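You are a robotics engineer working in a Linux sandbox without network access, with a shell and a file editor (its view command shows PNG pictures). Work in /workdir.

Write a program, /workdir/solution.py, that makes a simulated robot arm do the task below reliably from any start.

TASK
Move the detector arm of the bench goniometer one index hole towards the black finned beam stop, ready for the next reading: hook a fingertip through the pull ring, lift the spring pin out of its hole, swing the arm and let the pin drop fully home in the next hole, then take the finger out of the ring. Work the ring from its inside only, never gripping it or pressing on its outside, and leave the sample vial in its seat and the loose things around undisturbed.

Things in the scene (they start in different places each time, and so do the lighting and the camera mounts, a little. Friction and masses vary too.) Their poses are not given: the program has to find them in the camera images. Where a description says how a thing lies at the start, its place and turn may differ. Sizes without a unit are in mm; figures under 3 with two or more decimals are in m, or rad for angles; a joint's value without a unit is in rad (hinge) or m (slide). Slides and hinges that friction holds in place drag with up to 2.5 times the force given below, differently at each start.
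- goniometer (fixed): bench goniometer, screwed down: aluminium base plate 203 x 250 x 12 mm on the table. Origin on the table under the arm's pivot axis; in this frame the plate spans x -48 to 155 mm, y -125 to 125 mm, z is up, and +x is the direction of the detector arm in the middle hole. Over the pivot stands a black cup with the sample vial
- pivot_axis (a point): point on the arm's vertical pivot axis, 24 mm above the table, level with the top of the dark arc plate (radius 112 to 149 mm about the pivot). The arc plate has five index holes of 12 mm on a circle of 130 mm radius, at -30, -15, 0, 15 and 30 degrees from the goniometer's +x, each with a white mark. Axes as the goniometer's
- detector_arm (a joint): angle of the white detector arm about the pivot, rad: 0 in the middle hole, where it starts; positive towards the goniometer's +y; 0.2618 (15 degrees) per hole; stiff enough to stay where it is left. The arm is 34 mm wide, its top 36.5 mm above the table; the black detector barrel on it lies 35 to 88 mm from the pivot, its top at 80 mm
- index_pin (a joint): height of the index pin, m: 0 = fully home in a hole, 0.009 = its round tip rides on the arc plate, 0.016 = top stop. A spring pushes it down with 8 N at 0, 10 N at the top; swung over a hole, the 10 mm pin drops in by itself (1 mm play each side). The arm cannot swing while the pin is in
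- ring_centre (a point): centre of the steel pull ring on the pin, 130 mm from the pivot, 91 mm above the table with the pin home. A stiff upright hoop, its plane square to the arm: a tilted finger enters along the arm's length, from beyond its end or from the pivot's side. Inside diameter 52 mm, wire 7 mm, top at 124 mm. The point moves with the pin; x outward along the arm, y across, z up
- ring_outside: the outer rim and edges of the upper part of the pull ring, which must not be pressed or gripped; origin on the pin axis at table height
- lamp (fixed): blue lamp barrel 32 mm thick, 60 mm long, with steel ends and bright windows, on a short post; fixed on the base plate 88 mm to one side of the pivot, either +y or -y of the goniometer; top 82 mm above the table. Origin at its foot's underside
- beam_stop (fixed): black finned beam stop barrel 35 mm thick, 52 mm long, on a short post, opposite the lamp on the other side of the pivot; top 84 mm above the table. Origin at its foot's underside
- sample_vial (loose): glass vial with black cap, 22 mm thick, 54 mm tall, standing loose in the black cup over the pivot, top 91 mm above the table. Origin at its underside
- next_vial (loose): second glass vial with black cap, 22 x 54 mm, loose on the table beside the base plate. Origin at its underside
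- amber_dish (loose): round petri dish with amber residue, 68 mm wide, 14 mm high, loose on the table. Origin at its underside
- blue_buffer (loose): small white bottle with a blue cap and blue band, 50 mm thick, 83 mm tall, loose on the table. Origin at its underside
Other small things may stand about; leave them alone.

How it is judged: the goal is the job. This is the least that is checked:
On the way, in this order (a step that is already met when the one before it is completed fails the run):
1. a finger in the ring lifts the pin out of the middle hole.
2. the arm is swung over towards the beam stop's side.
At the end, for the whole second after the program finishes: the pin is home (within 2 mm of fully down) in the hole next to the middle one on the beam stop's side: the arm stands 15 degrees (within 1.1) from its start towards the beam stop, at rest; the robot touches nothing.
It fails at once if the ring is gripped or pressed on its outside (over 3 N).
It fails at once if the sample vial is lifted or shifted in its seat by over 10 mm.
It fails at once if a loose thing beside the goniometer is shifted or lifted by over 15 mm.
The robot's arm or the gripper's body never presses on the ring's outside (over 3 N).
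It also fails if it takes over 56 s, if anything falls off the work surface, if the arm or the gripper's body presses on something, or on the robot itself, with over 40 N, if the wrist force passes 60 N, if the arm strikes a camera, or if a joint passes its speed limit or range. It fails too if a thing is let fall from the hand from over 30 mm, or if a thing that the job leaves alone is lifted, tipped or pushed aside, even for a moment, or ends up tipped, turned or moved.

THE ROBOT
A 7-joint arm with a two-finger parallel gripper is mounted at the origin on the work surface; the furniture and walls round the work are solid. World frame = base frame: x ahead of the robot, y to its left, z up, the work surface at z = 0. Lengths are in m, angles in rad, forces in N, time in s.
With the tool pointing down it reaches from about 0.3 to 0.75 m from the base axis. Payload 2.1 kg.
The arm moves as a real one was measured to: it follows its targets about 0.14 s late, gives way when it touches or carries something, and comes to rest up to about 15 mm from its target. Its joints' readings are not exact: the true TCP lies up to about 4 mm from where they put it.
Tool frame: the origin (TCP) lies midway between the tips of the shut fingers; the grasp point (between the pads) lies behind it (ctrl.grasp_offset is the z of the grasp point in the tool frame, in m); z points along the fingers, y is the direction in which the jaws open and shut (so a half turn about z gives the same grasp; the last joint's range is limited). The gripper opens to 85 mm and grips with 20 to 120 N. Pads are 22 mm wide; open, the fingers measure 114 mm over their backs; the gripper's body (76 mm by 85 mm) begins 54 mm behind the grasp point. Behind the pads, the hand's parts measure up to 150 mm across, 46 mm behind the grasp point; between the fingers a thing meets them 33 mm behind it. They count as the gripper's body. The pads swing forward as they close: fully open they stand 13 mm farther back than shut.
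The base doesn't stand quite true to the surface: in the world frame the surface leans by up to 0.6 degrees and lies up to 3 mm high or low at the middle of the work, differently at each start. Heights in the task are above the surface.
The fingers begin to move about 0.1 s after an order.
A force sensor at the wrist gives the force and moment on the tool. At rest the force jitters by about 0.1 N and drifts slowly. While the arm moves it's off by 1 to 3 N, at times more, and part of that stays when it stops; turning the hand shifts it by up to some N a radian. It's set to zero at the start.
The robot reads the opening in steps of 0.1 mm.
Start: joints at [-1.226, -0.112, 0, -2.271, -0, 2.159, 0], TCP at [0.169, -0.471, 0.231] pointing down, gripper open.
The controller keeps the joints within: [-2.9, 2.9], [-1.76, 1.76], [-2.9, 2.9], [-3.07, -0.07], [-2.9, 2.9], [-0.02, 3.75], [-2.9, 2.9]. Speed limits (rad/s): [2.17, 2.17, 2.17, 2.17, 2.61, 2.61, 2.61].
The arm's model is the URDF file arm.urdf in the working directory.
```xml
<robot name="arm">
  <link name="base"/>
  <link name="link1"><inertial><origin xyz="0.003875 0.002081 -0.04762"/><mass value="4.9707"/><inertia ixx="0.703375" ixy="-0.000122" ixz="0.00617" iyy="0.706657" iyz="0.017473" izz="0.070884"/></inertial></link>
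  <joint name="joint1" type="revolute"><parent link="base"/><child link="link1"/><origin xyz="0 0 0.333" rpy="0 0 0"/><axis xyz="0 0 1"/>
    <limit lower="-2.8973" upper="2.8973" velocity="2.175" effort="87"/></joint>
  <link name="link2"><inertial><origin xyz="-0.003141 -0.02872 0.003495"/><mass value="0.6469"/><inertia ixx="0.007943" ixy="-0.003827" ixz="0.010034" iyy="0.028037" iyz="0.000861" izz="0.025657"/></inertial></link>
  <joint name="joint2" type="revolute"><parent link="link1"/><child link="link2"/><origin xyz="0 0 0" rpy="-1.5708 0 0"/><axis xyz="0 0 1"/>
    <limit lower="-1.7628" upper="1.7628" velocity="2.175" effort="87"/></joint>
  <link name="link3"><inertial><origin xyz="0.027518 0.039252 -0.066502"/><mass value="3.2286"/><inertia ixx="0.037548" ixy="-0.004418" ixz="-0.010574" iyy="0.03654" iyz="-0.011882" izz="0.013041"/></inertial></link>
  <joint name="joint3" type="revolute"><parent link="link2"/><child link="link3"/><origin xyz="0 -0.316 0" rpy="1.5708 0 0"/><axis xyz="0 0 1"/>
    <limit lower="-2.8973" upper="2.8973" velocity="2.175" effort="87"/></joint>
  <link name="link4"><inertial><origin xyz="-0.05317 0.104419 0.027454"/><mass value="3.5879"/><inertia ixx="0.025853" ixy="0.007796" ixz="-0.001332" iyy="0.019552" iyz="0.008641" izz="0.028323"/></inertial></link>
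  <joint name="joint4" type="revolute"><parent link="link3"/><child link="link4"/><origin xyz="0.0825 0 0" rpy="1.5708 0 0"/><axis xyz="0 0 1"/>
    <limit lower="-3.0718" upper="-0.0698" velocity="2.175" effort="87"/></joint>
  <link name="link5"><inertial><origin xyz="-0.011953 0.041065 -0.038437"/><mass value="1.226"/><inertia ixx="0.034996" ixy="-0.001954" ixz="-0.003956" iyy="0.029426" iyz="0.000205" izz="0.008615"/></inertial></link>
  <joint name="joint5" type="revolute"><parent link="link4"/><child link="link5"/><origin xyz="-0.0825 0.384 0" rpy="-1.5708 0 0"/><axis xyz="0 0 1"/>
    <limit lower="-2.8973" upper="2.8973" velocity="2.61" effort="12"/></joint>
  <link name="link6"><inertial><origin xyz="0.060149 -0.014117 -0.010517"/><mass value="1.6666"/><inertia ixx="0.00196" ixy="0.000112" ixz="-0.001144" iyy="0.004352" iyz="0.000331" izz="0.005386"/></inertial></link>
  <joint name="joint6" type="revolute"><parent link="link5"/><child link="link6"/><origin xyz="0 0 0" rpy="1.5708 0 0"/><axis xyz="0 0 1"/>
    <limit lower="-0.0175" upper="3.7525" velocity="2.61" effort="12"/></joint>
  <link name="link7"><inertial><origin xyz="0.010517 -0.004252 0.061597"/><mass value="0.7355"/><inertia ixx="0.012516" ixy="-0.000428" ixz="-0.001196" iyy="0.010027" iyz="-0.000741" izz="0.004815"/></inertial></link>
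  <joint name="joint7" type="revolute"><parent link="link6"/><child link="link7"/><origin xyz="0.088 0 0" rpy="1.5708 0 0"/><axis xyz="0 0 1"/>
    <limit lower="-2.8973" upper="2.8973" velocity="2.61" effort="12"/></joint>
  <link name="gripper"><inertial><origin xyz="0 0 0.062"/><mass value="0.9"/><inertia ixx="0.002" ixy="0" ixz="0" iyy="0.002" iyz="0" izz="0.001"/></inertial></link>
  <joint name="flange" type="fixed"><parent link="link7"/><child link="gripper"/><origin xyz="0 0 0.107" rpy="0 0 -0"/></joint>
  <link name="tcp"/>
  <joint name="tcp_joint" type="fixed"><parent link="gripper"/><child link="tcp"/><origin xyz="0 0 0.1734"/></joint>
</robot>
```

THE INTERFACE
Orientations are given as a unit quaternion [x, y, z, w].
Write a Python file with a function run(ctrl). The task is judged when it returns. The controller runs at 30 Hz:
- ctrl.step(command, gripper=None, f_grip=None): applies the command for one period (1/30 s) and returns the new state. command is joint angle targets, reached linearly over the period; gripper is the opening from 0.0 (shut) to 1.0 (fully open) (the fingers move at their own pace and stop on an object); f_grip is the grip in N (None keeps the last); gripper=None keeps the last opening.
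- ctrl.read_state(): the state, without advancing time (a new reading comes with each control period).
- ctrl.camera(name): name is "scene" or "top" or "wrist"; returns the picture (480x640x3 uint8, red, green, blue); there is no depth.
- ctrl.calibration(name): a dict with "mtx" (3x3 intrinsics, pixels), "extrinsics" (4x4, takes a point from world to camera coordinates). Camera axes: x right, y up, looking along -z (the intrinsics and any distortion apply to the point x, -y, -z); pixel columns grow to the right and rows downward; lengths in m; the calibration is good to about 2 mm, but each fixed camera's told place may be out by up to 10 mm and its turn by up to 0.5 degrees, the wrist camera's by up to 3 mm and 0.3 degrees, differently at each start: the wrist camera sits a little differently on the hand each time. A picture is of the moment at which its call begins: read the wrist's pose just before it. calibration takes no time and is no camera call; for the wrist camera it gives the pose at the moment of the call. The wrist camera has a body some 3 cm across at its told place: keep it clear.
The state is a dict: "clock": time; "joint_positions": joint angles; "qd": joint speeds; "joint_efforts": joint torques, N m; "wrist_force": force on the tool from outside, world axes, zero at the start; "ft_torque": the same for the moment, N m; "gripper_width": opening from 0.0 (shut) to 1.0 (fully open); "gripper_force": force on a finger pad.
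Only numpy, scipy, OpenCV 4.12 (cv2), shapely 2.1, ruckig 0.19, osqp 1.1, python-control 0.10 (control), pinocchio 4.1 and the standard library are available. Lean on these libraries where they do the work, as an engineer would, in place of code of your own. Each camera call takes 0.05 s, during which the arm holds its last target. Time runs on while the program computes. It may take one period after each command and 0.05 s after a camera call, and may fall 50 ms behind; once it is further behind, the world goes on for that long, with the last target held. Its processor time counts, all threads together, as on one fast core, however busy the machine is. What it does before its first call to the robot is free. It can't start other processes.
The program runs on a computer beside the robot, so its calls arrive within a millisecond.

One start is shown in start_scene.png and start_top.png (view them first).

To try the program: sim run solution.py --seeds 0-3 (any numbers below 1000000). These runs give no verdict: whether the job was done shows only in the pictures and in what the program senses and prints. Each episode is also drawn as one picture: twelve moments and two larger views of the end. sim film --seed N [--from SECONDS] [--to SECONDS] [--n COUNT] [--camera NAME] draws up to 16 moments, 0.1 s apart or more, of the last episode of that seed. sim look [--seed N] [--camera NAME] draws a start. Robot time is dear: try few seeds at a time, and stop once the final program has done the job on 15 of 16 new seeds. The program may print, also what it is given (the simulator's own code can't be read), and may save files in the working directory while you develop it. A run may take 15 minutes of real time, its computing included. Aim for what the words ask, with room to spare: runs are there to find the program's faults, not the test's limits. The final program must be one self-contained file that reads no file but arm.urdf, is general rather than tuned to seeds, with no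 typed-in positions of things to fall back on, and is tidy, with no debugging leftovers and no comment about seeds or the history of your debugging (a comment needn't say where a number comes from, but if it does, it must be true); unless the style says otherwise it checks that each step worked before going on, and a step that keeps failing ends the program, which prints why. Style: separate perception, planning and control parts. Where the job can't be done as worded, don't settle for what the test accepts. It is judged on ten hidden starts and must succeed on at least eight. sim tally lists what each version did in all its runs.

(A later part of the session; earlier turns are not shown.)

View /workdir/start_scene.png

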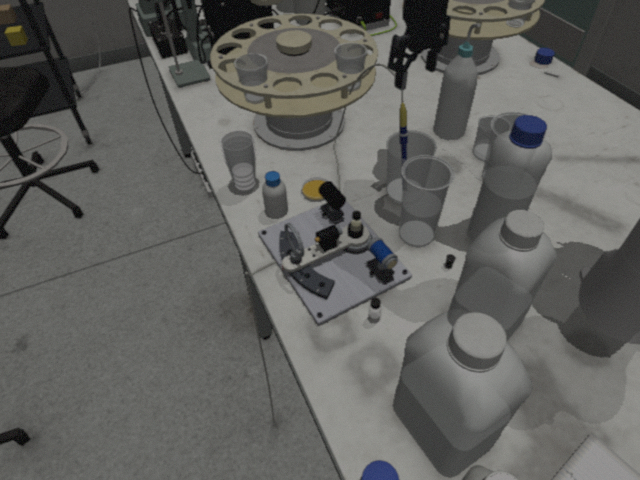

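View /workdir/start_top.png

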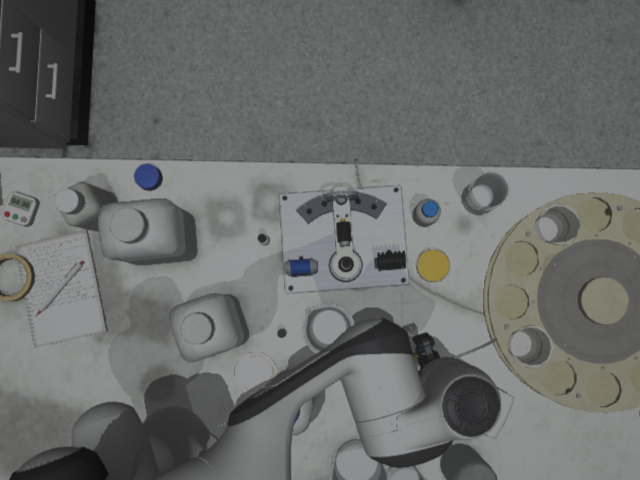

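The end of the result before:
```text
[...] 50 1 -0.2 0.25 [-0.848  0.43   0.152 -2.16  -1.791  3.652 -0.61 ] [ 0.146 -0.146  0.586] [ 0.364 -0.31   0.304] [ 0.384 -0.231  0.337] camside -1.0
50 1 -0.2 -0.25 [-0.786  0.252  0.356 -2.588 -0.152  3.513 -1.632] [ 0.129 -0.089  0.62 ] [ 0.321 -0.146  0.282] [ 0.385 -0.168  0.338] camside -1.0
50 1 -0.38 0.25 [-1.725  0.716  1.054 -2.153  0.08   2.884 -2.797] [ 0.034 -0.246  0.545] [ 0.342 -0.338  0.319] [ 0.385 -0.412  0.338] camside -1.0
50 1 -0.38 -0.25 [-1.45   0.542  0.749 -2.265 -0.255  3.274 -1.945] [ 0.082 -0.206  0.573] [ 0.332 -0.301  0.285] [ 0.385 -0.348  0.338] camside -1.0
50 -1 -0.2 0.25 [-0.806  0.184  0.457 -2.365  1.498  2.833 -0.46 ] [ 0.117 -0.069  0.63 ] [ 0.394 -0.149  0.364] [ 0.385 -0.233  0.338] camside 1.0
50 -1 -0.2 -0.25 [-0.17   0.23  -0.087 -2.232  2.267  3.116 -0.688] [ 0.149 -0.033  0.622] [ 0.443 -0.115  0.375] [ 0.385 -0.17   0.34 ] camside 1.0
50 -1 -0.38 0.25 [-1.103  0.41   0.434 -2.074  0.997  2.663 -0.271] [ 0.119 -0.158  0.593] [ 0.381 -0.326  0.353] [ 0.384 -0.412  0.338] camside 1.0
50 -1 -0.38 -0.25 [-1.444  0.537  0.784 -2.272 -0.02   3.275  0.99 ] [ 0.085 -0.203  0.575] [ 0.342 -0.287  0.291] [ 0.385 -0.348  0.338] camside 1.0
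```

```bash
cd /workdir; cat > lib0.py <<'E'
import numpy as np, cv2, pickle, pinocchio as pin
from scipy.optimize import least_squares
m=pin.buildModelFromUrdf('arm.urdf');d=m.createData();f=m.getFrameId('tcp')
def fk(q):
    pin.framesForwardKinematics(m,d,np.array(q));return d.oMf[f].copy()
def ik(T,q0):
    return least_squares(lambda q:np.r_[pin.log6(T.actInv(fk(q))).vector*300,(q-q0)],q0,bounds=(m.lowerPositionLimit+.1,m.upperPositionLimit-.1)).x
def run(ctrl):
    np.set_printoptions(precision=4,suppress=True,linewidth=200)
    q=np.array(ctrl.read_state()['joint_positions']);L=[];P=[]
    def go(q1,T,hold=0):
        nonlocal q
        n=int(T*30)
        for i in range(1,n+1+int(hold*30)):
            s=min(i/n,1);s=s**3*(10-15*s+6*s*s);c=q+(q1-q)*s;L.append((c,ctrl.step(c)))
        q=q1;s=L[-1][1];print(s['clock'],'err',(fk(s['joint_positions']).translation-fk(q).translation)*1e3,s['joint_positions']-q,s['wrist_force'])
    def snap():
        P.append({n:(ctrl.read_state(),ctrl.calibration(n),ctrl.camera(n)) for n in ['wrist','scene','top']})
    snap()
    T=fk(q);T.translation=T.translation+[0,0,.11];go(ik(T,q),1.3)
    yaw=-.21;u=np.array([np.cos(yaw),np.sin(yaw),0]);Z=np.array([0,0,1.]);o=np.array([.375,-.31,0])
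    R=np.c_[u,np.cross(-Z,u),-Z]
    go(ik(pin.SE3(R,o+.1*u+.32*Z),q),2,.5);snap()
    go(ik(pin.SE3(R,o+.1*u+.18*Z),q),1.5,1);snap()
    er=np.radians(32);z=u*np.cos(er)-Z*np.sin(er);n=u*np.sin(er)+Z*np.cos(er);R=np.c_[np.cross(-n,z),-n,z]
    p=o+.13*u+.103*Z+.0425*n+.031*z
    qh=ik(pin.SE3(R,p-.06*z+.08*Z),np.array([-.9,.3,.3,-2.2,2.,2.6,-1]));print(qh)
    go(qh,3,1);snap()
    go(ik(pin.SE3(R,p-.06*z),q),1.5,1.5);snap()
    for dv in [[0,0,.01],[0,0,.02],[0,0,.01],[0,.01,.01],[0,.02,.01],[0,.01,.01],[0,0,.01]]:
        go(ik(pin.SE3(R,p-.06*z+dv),q),1,.7)
    pickle.dump((L,P),open('d/p1.pkl','wb'))
E
sim run lib0.py --seeds 0; python -c "
import pickle,cv2,numpy as np
L,P=pickle.load(open('d/p1.pkl','rb'))
g=lambda i,n:P[i][n][2][...,::-1]
cv2.imwrite('m.png',np.vstack([cv2.resize(g(2,'wrist'),None,fx=2,fy=2),cv2.resize(g(4,'wrist'),None,fx=2,fy=2)]))
cv2.imwrite('m2.png',np.vstack([np.hstack([g(1,'wrist'),g(3,'wrist')]),np.hstack([g(4,'scene'),g(4,'top')])]))"
```

View /workdir/m.png

View /workdir/m2.png

```text
seed 0: ran (27.25 s)
  peaks (forces smoothed over 0.04 s; joint_speed as a share of its limit): {'wrist_N': 0.88, 'joint_speed': 0.51}
  printed:
    1.45 err [ 0.5333 -1.5039 -6.7111] [ 0.      0.0046 -0.     -0.013  -0.      0.0205 -0.    ] [-0.1155 -0.1716  0.4293]
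    3.95 err [-4.2667  6.8449 -2.3159] [-0.0014 -0.0196 -0.0001 -0.0284  0.0166  0.0057  0.0106] [-1.0978 -0.1025 -0.2331]
    6.6 err [0.4027 2.6622 0.3067] [-0.0103  0.0028  0.0086  0.0058  0.0199 -0.012  -0.0236] [-0.881  -0.2749  0.0043]
    [-0.9126 -0.0651  0.2718 -2.4387  2.0578  2.7175 -0.75  ]
    10.75 err [ 6.1946 -0.771  -7.5865] [-0.0014  0.0328  0.0056  0.0227 -0.024   0.0032  0.021 ] [ 0.0743 -0.2374  0.5172]
    13.9 err [-5.0604  5.7424 -0.9063] [-0.0056 -0.0158  0.0105 -0.0164 -0.0249  0.0102  0.0306] [ 0.2244 -0.0404  0.5468]
    15.75 err [-1.8097  3.0172 -6.6681] [-0.0061  0.0088  0.0066 -0.0041 -0.0018 -0.0017 -0.0038] [ 0.2087 -0.2811  0.1721]
    17.45 err [ 0.0952 -0.3144 -8.5318] [-0.007   0.0215  0.0032  0.0036  0.0229 -0.0092 -0.0361] [ 0.2463 -0.0766  0.3386]
    19.15 err [ 0.0971 -0.3118  1.464 ] [-0.0066 -0.0028  0.0071  0.0003 -0.0018  0.0024 -0.0002] [ 0.5166 -0.148   0.1405]
    20.85 err [ 1.3042 -2.5542 -1.9907] [-0.0038  0.0118 -0.0006  0.0104 -0.0231 -0.0011  0.0163] [ 0.1947 -0.1715  0.5389]
    22.55 err [ 3.2224 -3.2098 -5.6678] [-0.004   0.0261 -0.0011  0.0189 -0.0256 -0.0025  0.0223] [ 0.2149 -0.0932  0.2635]
    24.25 err [ 1.45    4.1297 -5.799 ] [0.0053 0.0118 0.0016 0.0019 0.0048 0.0012 0.0059] [ 0.3849 -0.1197  0.5031]
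    25.95 err [-0.5793  6.5002 -3.3435] [ 0.0144 -0.0028 -0.0034 -0.0095  0.0208  0.0047 -0.0105] [0.2281 0.1127 0.3302]
seed 0 drawn, picture: /workdir/pics/film_2_0.png
1 run
```

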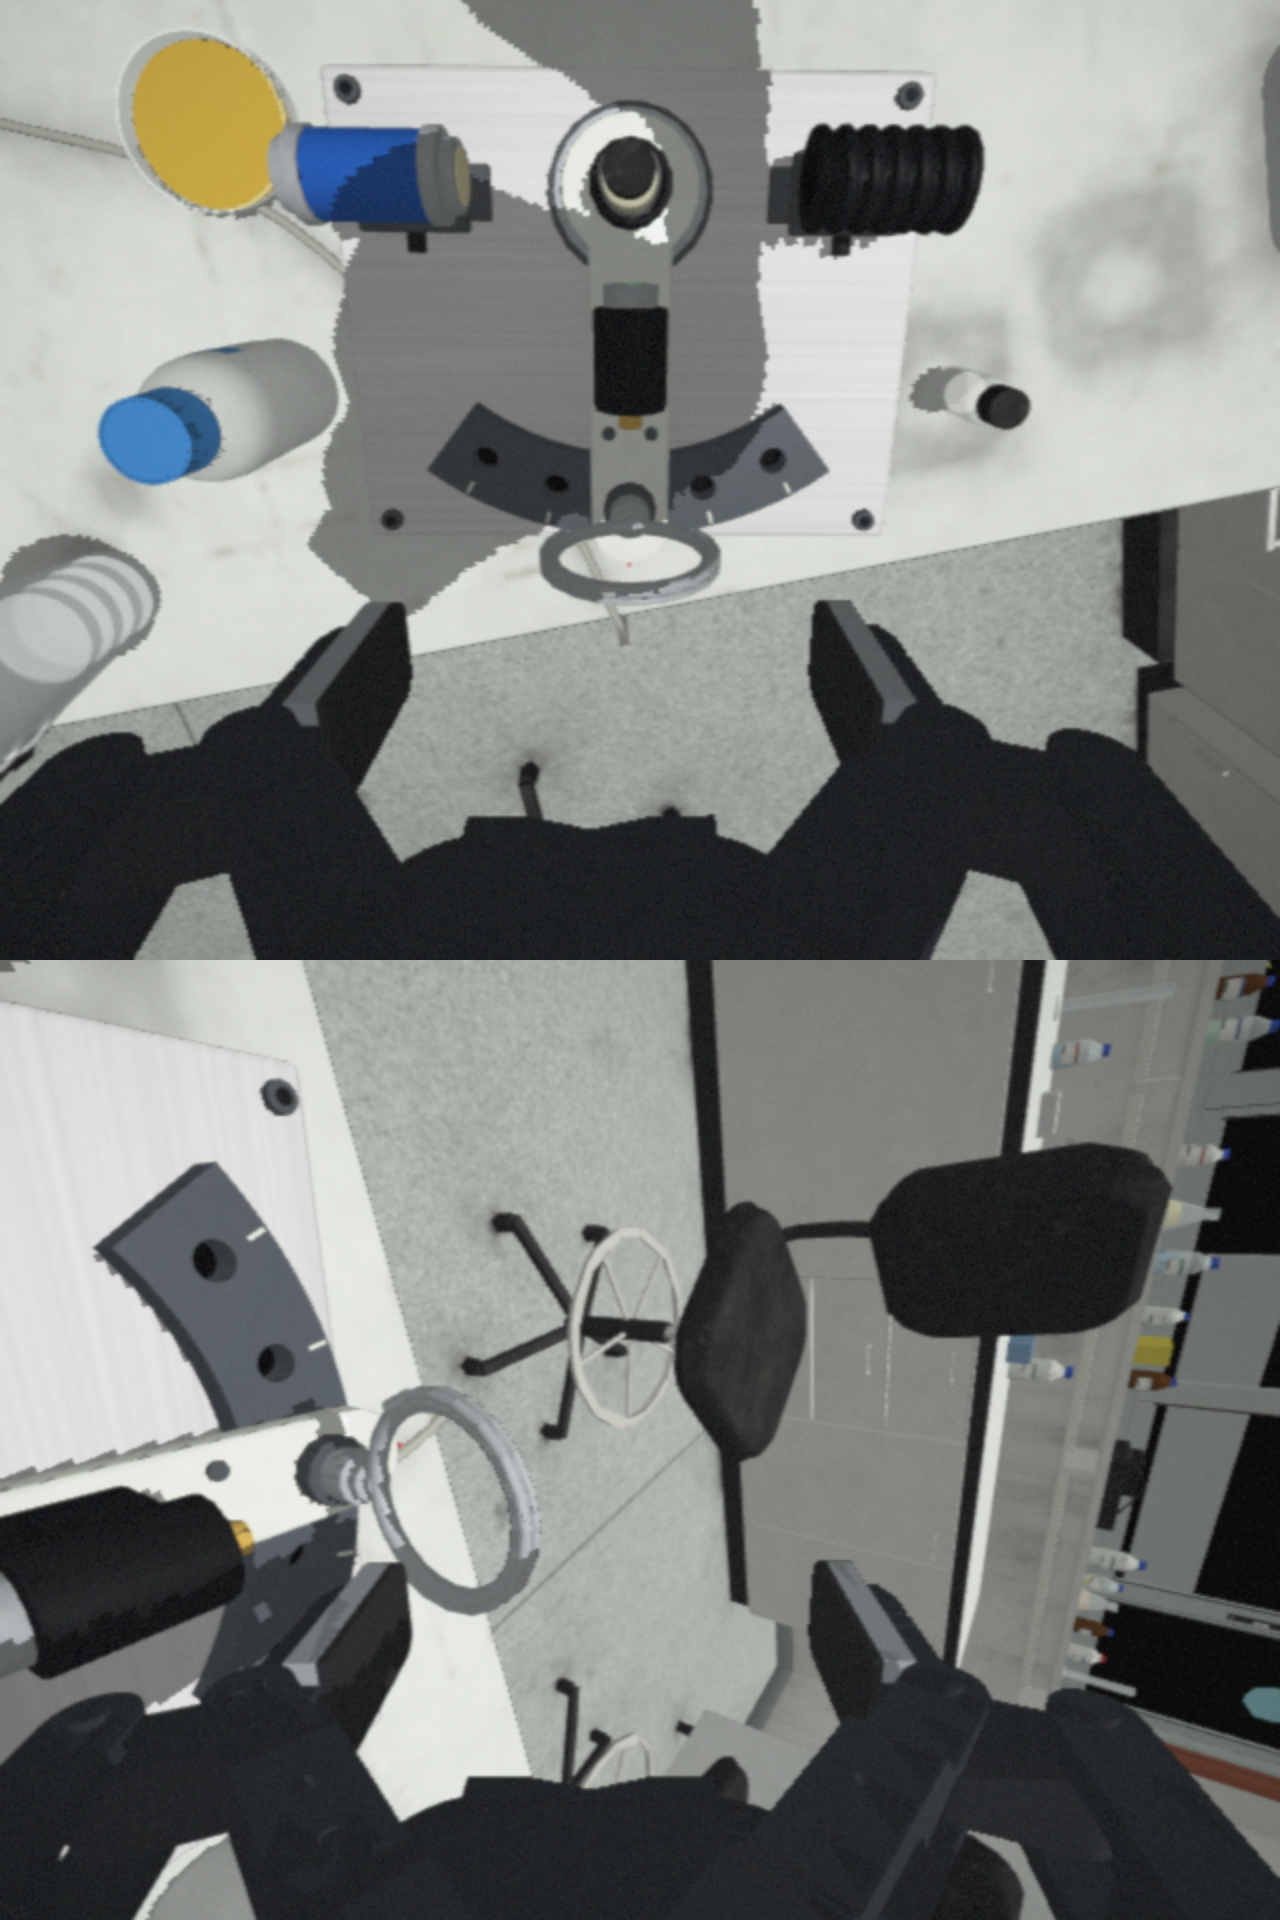

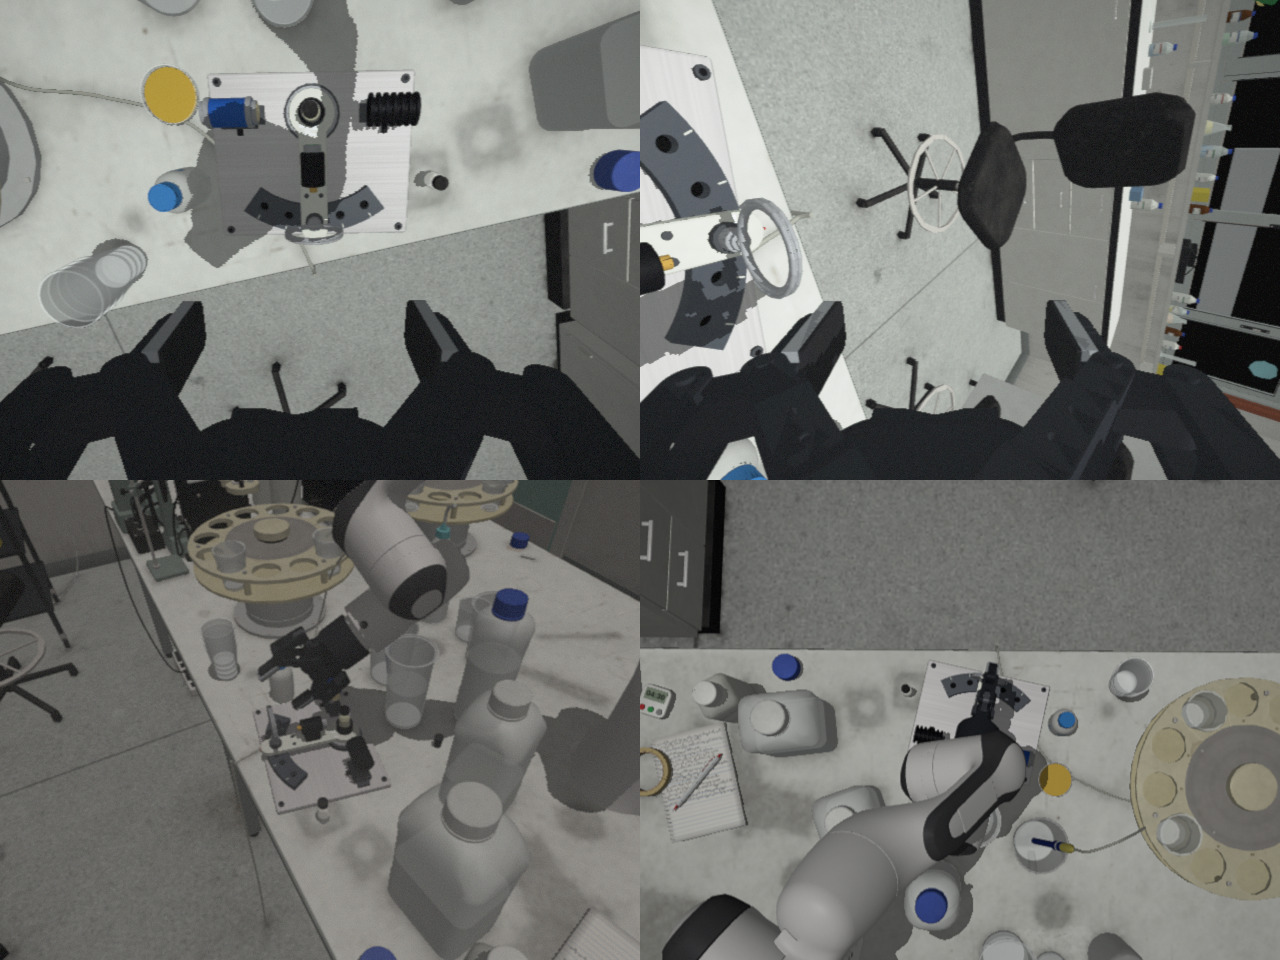

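```bash
cd /workdir; python -c "import matplotlib" ; cat > id.py <<'E'
from lib0 import *
np.set_printoptions(precision=3,suppress=True,linewidth=200)
L,P=pickle.load(open('d/p1.pkl','rb'))
C=np.array([c for c,s in L]);g=lambda k:np.array([s[k] for c,s in L]);Q=g('joint_positions');V=g('qd');E=g('joint_efforts');t=g('clock')
A=np.gradient(V,t,axis=0)
G=np.array([pin.computeGeneralizedGravity(m,d,q).copy() for q in Q]);J=np.array([pin.computeFrameJacobian(m,d,q,m.getFrameId('gripper'),pin.LOCAL_WORLD_ALIGNED).copy() for q in Q])
for dl in [0,.017,.033,.05,.067,.1]:
    Cd=np.c_[tuple(np.interp(t-dl,t,C[:,j]) for j in range(7))];e=Cd-Q
    X=[]
    for i in range(len(t)):
        a=J[i][:3].T@J[i][:3];b=J[i][3:].T@J[i][3:]
        X.append(np.c_[np.diag(e[i]),-np.diag(V[i]),a@e[i],b@e[i],-a@V[i],-b@V[i],np.eye(7)])
    X=np.vstack(X);y=(E-G).ravel();w=np.linalg.lstsq(X,y,rcond=None)[0];print(dl,np.std(y-X@w),w)
for i in range(len(t)-260,len(t)-100,3): print(round(t[i],2),((C-C[-260])[i]*1e3).round(0),((Q-C[-260])[i]*1e3).round(1),(E-G)[i].round(2))
for p in P:
    s,c,_=p['wrist'];print((np.linalg.inv(fk(s['joint_positions']).homogeneous)@np.linalg.inv(c['extrinsics']))[:3,3]*1e3)
E
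python id.py
```

```text
0 0.057022753370900445 [ 40.053  31.447  49.524  26.144  35.059  24.244  10.337   6.905   6.719   8.347   6.125   3.896   2.482   1.212 362.114  12.146  38.961   1.892  -0.129  -0.017  -0.115   0.08   -0.029   0.053
  -0.028]
0.017 0.033412933095335946 [ 39.031  30.485  50.125  25.106  34.813  24.94   10.083   5.483   6.268   6.923   5.556   3.248   2.223   1.045 391.761  13.835  37.599   1.912  -0.115   0.036  -0.099   0.034  -0.024   0.053
  -0.024]
0.033 0.04327456349477921 [ 37.999  29.618  50.428  23.978  34.501  25.497   9.897   4.069   5.835   5.427   4.99    2.638   1.943   0.893 417.563  15.039  35.359   1.838  -0.103   0.08   -0.086  -0.003  -0.019   0.052
  -0.021]
0.05 0.07144209624611529 [ 37.178  29.128  50.314  23.006  34.217  25.867   9.805   2.75    5.398   3.916   4.42    2.008   1.585   0.73  435.612  15.68   30.979   1.656  -0.095   0.111  -0.078  -0.028  -0.017   0.051
  -0.019]
0.067 0.10560041519734176 [ 36.502  28.809  49.929  22.065  33.942  26.163   9.786   1.464   4.941   2.382   3.851   1.394   1.203   0.564 448.313  15.835  25.622   1.416  -0.089   0.13   -0.073  -0.043  -0.015   0.051
  -0.018]
0.1 0.1583825873804888 [ 36.201  28.817  48.964  20.926  33.603  26.328   9.855  -0.519   4.014  -0.137   2.853   0.246   0.384   0.228 454.005  15.403  12.542   0.89   -0.088   0.138  -0.073  -0.045  -0.015   0.05
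  -0.019]
17.32 [0. 0. 0. 0. 0. 0. 0.] [ -7.   21.5   3.2   3.6  22.9  -9.2 -36.1] [ 0.13 -2.14 -0.21  1.1  -0.85  0.22  0.4 ]
17.42 [0. 0. 0. 0. 0. 0. 0.] [ -7.   21.5   3.2   3.6  22.9  -9.2 -36.1] [ 0.17 -2.14 -0.26  1.09 -0.82  0.21  0.41]
17.52 [-0.  0. -0.  0.  0. -0. -0.] [ -7.   21.5   3.2   3.6  22.9  -9.2 -36.1] [ 0.15 -2.13 -0.2   1.13 -0.83  0.2   0.39]
17.62 [-0.  1. -0.  0.  1. -0. -1.] [ -7.   21.5   3.2   3.6  22.9  -9.2 -36.1] [ 0.18 -2.1  -0.22  1.07 -0.81  0.17  0.39]
17.72 [-0.  3. -0.  0.  3. -1. -4.] [ -7.   21.5   3.2   3.6  22.9  -9.2 -36.1] [ 0.15 -1.87 -0.28  1.02 -0.74  0.16  0.33]
17.82 [-0.  6. -1.  1.  6. -3. -9.] [ -7.   21.5   3.2   3.6  22.9  -9.2 -36.1] [ 0.12 -1.56 -0.29  0.8  -0.63  0.13  0.28]
17.92 [ -0.  11.  -2.   1.  11.  -5. -16.] [ -7.   21.5   3.2   3.6  22.9  -9.2 -36.1] [ 0.14 -1.1  -0.32  0.56 -0.46  0.13  0.24]
18.02 [ -0.  15.  -2.   2.  15.  -7. -22.] [ -7.   21.5   3.2   3.6  22.9  -9.2 -36.1] [ 0.17 -0.62 -0.36  0.34 -0.27  0.1   0.17]
18.12 [ -0.  19.  -3.   3.  20.  -9. -28.] [ -7.   21.5   3.2   3.6  22.9  -9.2 -36.2] [ 0.17 -0.24 -0.36  0.1  -0.1   0.08  0.09]
18.22 [ -0.  22.  -4.   3.  23. -11. -33.] [ -7.   21.5   3.2   3.6  22.9  -9.2 -36.1] [ 0.14  0.14 -0.45 -0.08  0.01  0.03  0.07]
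18.32 [ -0.  24.  -4.   3.  24. -11. -35.] [ -7.   21.5   3.2   3.6  22.9  -9.2 -36.1] [ 0.11  0.32 -0.45 -0.2   0.02  0.05  0.04]
18.42 [ -0.  24.  -4.   3.  25. -12. -36.] [ -7.   21.5   3.2   3.6  22.9  -9.2 -36.1] [ 0.12  0.42 -0.46 -0.26  0.06  0.03  0.03]
18.52 [ -0.  24.  -4.   3.  25. -12. -36.] [ -7.   21.5   3.2   3.6  22.9  -9.2 -36.1] [ 0.13  0.46 -0.47 -0.28  0.03  0.02  0.06]
18.62 [ -0.  24.  -4.   3.  25. -12. -36.] [ -7.   21.5   3.2   3.6  22.9  -9.2 -36.2] [ 0.17  0.43 -0.46 -0.26  0.08  0.01  0.01]
18.72 [ -0.  24.  -4.   3.  25. -12. -36.] [ -7.   21.5   3.2   3.6  22.9  -9.2 -36.2] [ 0.17  0.44 -0.44 -0.26  0.07  0.03  0.  ]
18.82 [ -0.  24.  -4.   3.  25. -12. -36.] [ -7.   21.5   3.2   3.6  22.9  -9.2 -36.1] [ 0.14  0.48 -0.44 -0.28  0.08  0.01  0.05]
18.92 [ -0.  24.  -4.   3.  25. -12. -36.] [ -7.   21.5   3.2   3.6  22.9  -9.2 -36.1] [ 0.18  0.44 -0.47 -0.22  0.08  0.04  0.03]
19.02 [ -0.  24.  -4.   3.  25. -12. -36.] [ -7.   21.5   3.2   3.6  22.9  -9.2 -36.1] [ 0.12  0.45 -0.46 -0.25  0.08  0.07  0.03]
19.12 [ -0.  24.  -4.   3.  25. -12. -36.] [ -7.   21.5   3.2   3.6  22.9  -9.2 -36.1] [ 0.17  0.43 -0.44 -0.28  0.08  0.02  0.03]
19.22 [ -0.  24.  -4.   3.  25. -12. -36.] [ -7.   21.5   3.2   3.6  23.   -9.2 -36.1] [ 0.14  0.45 -0.46 -0.25  0.1   0.05  0.02]
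19.32 [ -0.  24.  -4.   3.  26. -11. -37.] [ -7.   21.5   3.2   3.6  22.9  -9.2 -36.1] [ 0.19  0.43 -0.39 -0.32  0.13  0.05  0.04]
19.42 [  1.  22.  -3.   1.  28. -11. -38.] [ -7.   21.5   3.2   3.6  22.9  -9.2 -36.1] [ 0.32  0.42 -0.26 -0.39  0.2   0.01  0.02]
19.52 [  2.  20.  -2.  -1.  33. -11. -40.] [ -6.9  21.5   3.2   3.6  22.9  -9.2 -36.1] [ 0.51  0.4  -0.08 -0.55  0.34 -0.    0.01]
19.62 [  4.  18.  -1.  -4.  38. -10. -43.] [ -6.2  21.5   3.2   3.2  22.9  -9.2 -36.1] [ 0.57  0.28  0.07 -0.61  0.57  0.05 -0.02]
19.72 [  5.  15.   1.  -8.  43.  -9. -46.] [ -4.4  21.5   3.2   2.   22.9  -9.2 -36.1] [ 0.49  0.03  0.15 -0.56  0.8   0.04 -0.07]
19.82 [  7.  13.   2. -11.  48.  -9. -49.] [ -2.   21.5   3.2   0.3  23.5  -9.2 -36.1] [ 0.46 -0.15  0.21 -0.53  0.9   0.09 -0.08]
19.92 [  8.  11.   3. -13.  52.  -8. -51.] [  0.6  21.5   3.2  -1.3  26.2  -9.2 -36.1] [ 0.35 -0.35  0.21 -0.5   0.86  0.09 -0.14]
20.02 [  8.  10.   4. -14.  54.  -8. -52.] [  2.9  21.5   3.2  -2.7  28.9  -9.1 -36.1] [ 0.29 -0.5   0.21 -0.45  0.85  0.1  -0.16]
20.12 [  9.  10.   4. -14.  55.  -8. -52.] [  4.3  21.5   3.2  -3.5  30.7  -9.2 -36.1] [ 0.27 -0.55  0.2  -0.46  0.86  0.12 -0.18]
20.22 [  9.  10.   4. -14.  55.  -8. -52.] [  4.8  21.5   3.2  -3.9  31.4  -9.2 -36.1] [ 0.32 -0.56  0.25 -0.48  0.86  0.09 -0.2 ]
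20.32 [  9.  10.   4. -14.  55.  -8. -52.] [  4.8  21.5   3.2  -3.9  31.5  -9.2 -36.2] [ 0.31 -0.53  0.24 -0.53  0.88  0.1  -0.19]
20.42 [  9.  10.   4. -14.  55.  -8. -52.] [  4.8  21.5   3.2  -3.9  31.5  -9.1 -36.1] [ 0.35 -0.53  0.24 -0.48  0.85  0.11 -0.17]
20.52 [  9.  10.   4. -14.  55.  -8. -52.] [  4.8  21.5   3.2  -3.9  31.6  -9.2 -36.1] [ 0.31 -0.51  0.29 -0.52  0.86  0.13 -0.16]
20.62 [  9.  10.   4. -14.  55.  -8. -52.] [  4.8  21.5   3.2  -3.9  31.6  -9.2 -36.1] [ 0.34 -0.53  0.26 -0.5   0.86  0.08 -0.2 ]
20.72 [  9.  10.   4. -14.  55.  -8. -52.] [  4.8  21.5   3.2  -3.9  31.6  -9.2 -36.1] [ 0.34 -0.51  0.28 -0.53  0.87  0.12 -0.17]
20.82 [  9.  10.   4. -14.  55.  -8. -52.] [  4.8  21.5   3.2  -3.9  31.6  -9.2 -36.1] [ 0.32 -0.53  0.28 -0.53  0.86  0.08 -0.19]
20.92 [  9.  10.   4. -14.  55.  -8. -52.] [  4.8  21.5   3.2  -3.9  31.6  -9.2 -36.1] [ 0.36 -0.5   0.27 -0.53  0.87  0.08 -0.2 ]
21.02 [  9.   9.   4. -15.  56.  -8. -53.] [  4.8  21.5   3.2  -3.9  31.7  -9.2 -36.1] [ 0.38 -0.53  0.28 -0.58  0.87  0.11 -0.22]
21.12 [ 10.   8.   5. -16.  58.  -8. -54.] [  4.9  21.5   3.2  -4.   32.5  -9.2 -36.1] [ 0.49 -0.59  0.39 -0.57  0.86  0.09 -0.24]
21.22 [ 11.   6.   6. -19.  63.  -7. -57.] [  5.3  21.5   3.6  -4.5  34.4  -9.2 -36.1] [ 0.57 -0.71  0.44 -0.59  0.86  0.13 -0.31]
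21.32 [ 13.   3.   7. -22.  68.  -7. -60.] [  6.2  21.5   4.5  -5.4  37.6  -9.2 -36.1] [ 0.52 -0.87  0.42 -0.57  0.87  0.18 -0.36]
21.42 [ 14.   1.   9. -25.  74.  -6. -63.] [  7.8  21.5   5.8  -6.8  42.   -9.2 -36.8] [ 0.5  -1.06  0.35 -0.54  0.86  0.2  -0.42]
21.52 [ 16.  -2.  10. -28.  79.  -5. -65.] [  9.6  21.5   7.3  -8.4  47.4  -8.8 -39.3] [ 0.37 -1.29  0.29 -0.55  0.85  0.21 -0.42]
21.62 [ 17.  -3.  11. -30.  82.  -5. -67.] [ 11.3  21.5   8.7 -10.   52.4  -8.1 -42.2] [ 0.33 -1.46  0.25 -0.5   0.85  0.18 -0.4 ]
21.72 [ 18.  -4.  12. -31.  85.  -5. -68.] [ 12.7  21.5   9.8 -11.2  56.3  -7.6 -44.5] [ 0.3  -1.58  0.19 -0.47  0.82  0.19 -0.39]
21.82 [ 18.  -5.  12. -31.  85.  -5. -69.] [ 13.6  21.5  10.4 -12.   58.5  -7.3 -45.9] [ 0.31 -1.63  0.19 -0.5   0.85  0.21 -0.38]
21.92 [ 18.  -5.  12. -31.  85.  -5. -69.] [ 13.8  21.5  10.6 -12.4  59.4  -7.2 -46.4] [ 0.32 -1.61  0.26 -0.51  0.83  0.18 -0.41]
22.02 [ 18.  -5.  12. -31.  85.  -5. -69.] [ 13.8  21.5  10.6 -12.4  59.5  -7.2 -46.5] [ 0.36 -1.62  0.27 -0.52  0.87  0.19 -0.39]
22.12 [ 18.  -5.  12. -31.  85.  -5. -69.] [ 13.8  21.5  10.7 -12.4  59.5  -7.1 -46.5] [ 0.33 -1.63  0.26 -0.56  0.89  0.2  -0.39]
22.22 [ 18.  -5.  12. -31.  85.  -5. -69.] [ 13.9  21.5  10.6 -12.4  59.5  -7.1 -46.5] [ 0.38 -1.6   0.25 -0.52  0.85  0.2  -0.39]
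22.32 [ 18.  -5.  12. -31.  85.  -5. -69.] [ 13.8  21.5  10.6 -12.4  59.5  -7.1 -46.5] [ 0.37 -1.61  0.29 -0.54  0.9   0.16 -0.4 ]
22.42 [ 18.  -5.  12. -31.  85.  -5. -69.] [ 13.8  21.5  10.6 -12.4  59.5  -7.1 -46.5] [ 0.35 -1.59  0.27 -0.54  0.83  0.17 -0.36]
22.52 [ 18.  -5.  12. -31.  85.  -5. -69.] [ 13.9  21.5  10.6 -12.4  59.5  -7.1 -46.5] [ 0.36 -1.57  0.29 -0.54  0.86  0.18 -0.38]
22.62 [ 18.  -5.  12. -31.  85.  -5. -69.] [ 13.8  21.5  10.6 -12.4  59.5  -7.1 -46.5] [ 0.34 -1.6   0.25 -0.52  0.91  0.21 -0.38]
[ -75.351   -6.313 -140.945]
[ -75.353   -6.318 -140.945]
[ -75.355   -6.312 -140.943]
[ -75.354   -6.308 -140.947]
[ -75.349   -6.319 -140.95 ]
```

```bash
cd /workdir; cat > r.py <<'E'
from lib0 import *
np.set_printoptions(precision=4,suppress=True,linewidth=200)
L,P=pickle.load(open('d/p1.pkl','rb'))
def proj(c,X):
    Y=(X@c['extrinsics'][:3,:3].T+c['extrinsics'][:3,3])*[1,-1,-1]@c['mtx'].T;return Y[...,:2]/Y[...,2:]
def W(p,X): return X@pin.rpy.rpyToMatrix(p[4],p[5],p[3]).T+p[:3]
pol=lambda r,a,z:[r*np.cos(np.radians(a)),r*np.sin(np.radians(a)),z]
def res(v):
    A,xa,xb,ys=v[12:]
    X=np.array([pol(.13,a,.024) for a in(-30,-15,15,30)]+[pol(.149,-A,.024),pol(.149,A,.024),[xa,-ys,.015],[xa,ys,.015],[xb,-ys,.015],[xb,ys,.015],[-.048,-.125,.012],[-.048,.125,.012],[.155,.125,.012]])
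    U=np.array([(486,457),(556,485),(702,486),(772,459),(428,469),(829,470),(347,88),(909,95),(392,519),(863,519),(320,64),(937,72),(881,536)])/2-.25
    X2=np.array([pol(.13,15,.024),pol(.13,30,.024),pol(.149,A,.024),pol(.112,A,.024),[xb,ys,.015],[.13,0,.091]])
    U2=(np.array([(276,1363),(214,1260),(215,1163),(109,1249),(279,1096),(455,1499)])-[0,960])/2-.25
    return np.r_[(proj(P[2]['wrist'][1],W(v[:6],X))-U).ravel(),(proj(P[4]['wrist'][1],W(v[6:12],X2))-U2).ravel(),v[[4,5,10,11]]*50]
p=[.375,-.31,0,-.21,0,0];r=least_squares(res,p+p+[39,-.038,.145,.115]);print(r.x,r.fun.round(1))
out=[]
for k,p,z in[(2,r.x[:6],.0365),(4,r.x[6:12],.024),(3,r.x[6:12],.0365),(4,r.x[6:12],.0365)]:
    x,y=np.meshgrid(np.arange(.03,.19,.00025),np.arange(.11,-.05,-.00025));U=proj(P[k]['wrist'][1],W(p,np.dstack([x,y,x*0+z]))).astype('f')
    I=cv2.remap(P[k]['wrist'][2][...,::-1].copy(),U,None,cv2.INTER_CUBIC);I[::40,::4]=(0,0,255);I[::4,::40]=(0,0,255);out.append(I)
cv2.imwrite('m.png',np.vstack([np.hstack(out[:2]),np.hstack(out[2:])]))
E
python r.py; for s in $(seq 5 24); do sim look --seed $s --camera top; done | tail -21 > looks.txt; python -c "
import cv2,numpy as np
I=[cv2.imread(l.split()[1])[130:370,130:510] for l in open('looks.txt')]
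cv2.imwrite('m2.png',np.vstack([np.hstack(I[i:i+4]) for i in range(0,20,4)]))"
```

View /workdir/m.png

View /workdir/m2.png

```text
[ 0.3703 -0.3007 -0.001  -0.2084  0.0038 -0.0021  0.3702 -0.3018  0.0097 -0.2083 -0.0239  0.0198 37.8114 -0.0387  0.1455  0.1134] [ 0.   0.5  0.   0.2  0.  -0.1 -0.3 -0.1  0.3 -0.1 -0.6 -0.1  0.5 -0.1 -0.1  0.   0.1  0.1 -0.1  0.4 -0.4 -0.3 -0.1 -0.1  0.6 -0.1  0.6  0.8 -0.2  0.4 -0.3 -0.7  0.8 -0.1 -0.2 -0.5 -0.8  0.2  0.2
 -0.1 -1.2  1. ]
```

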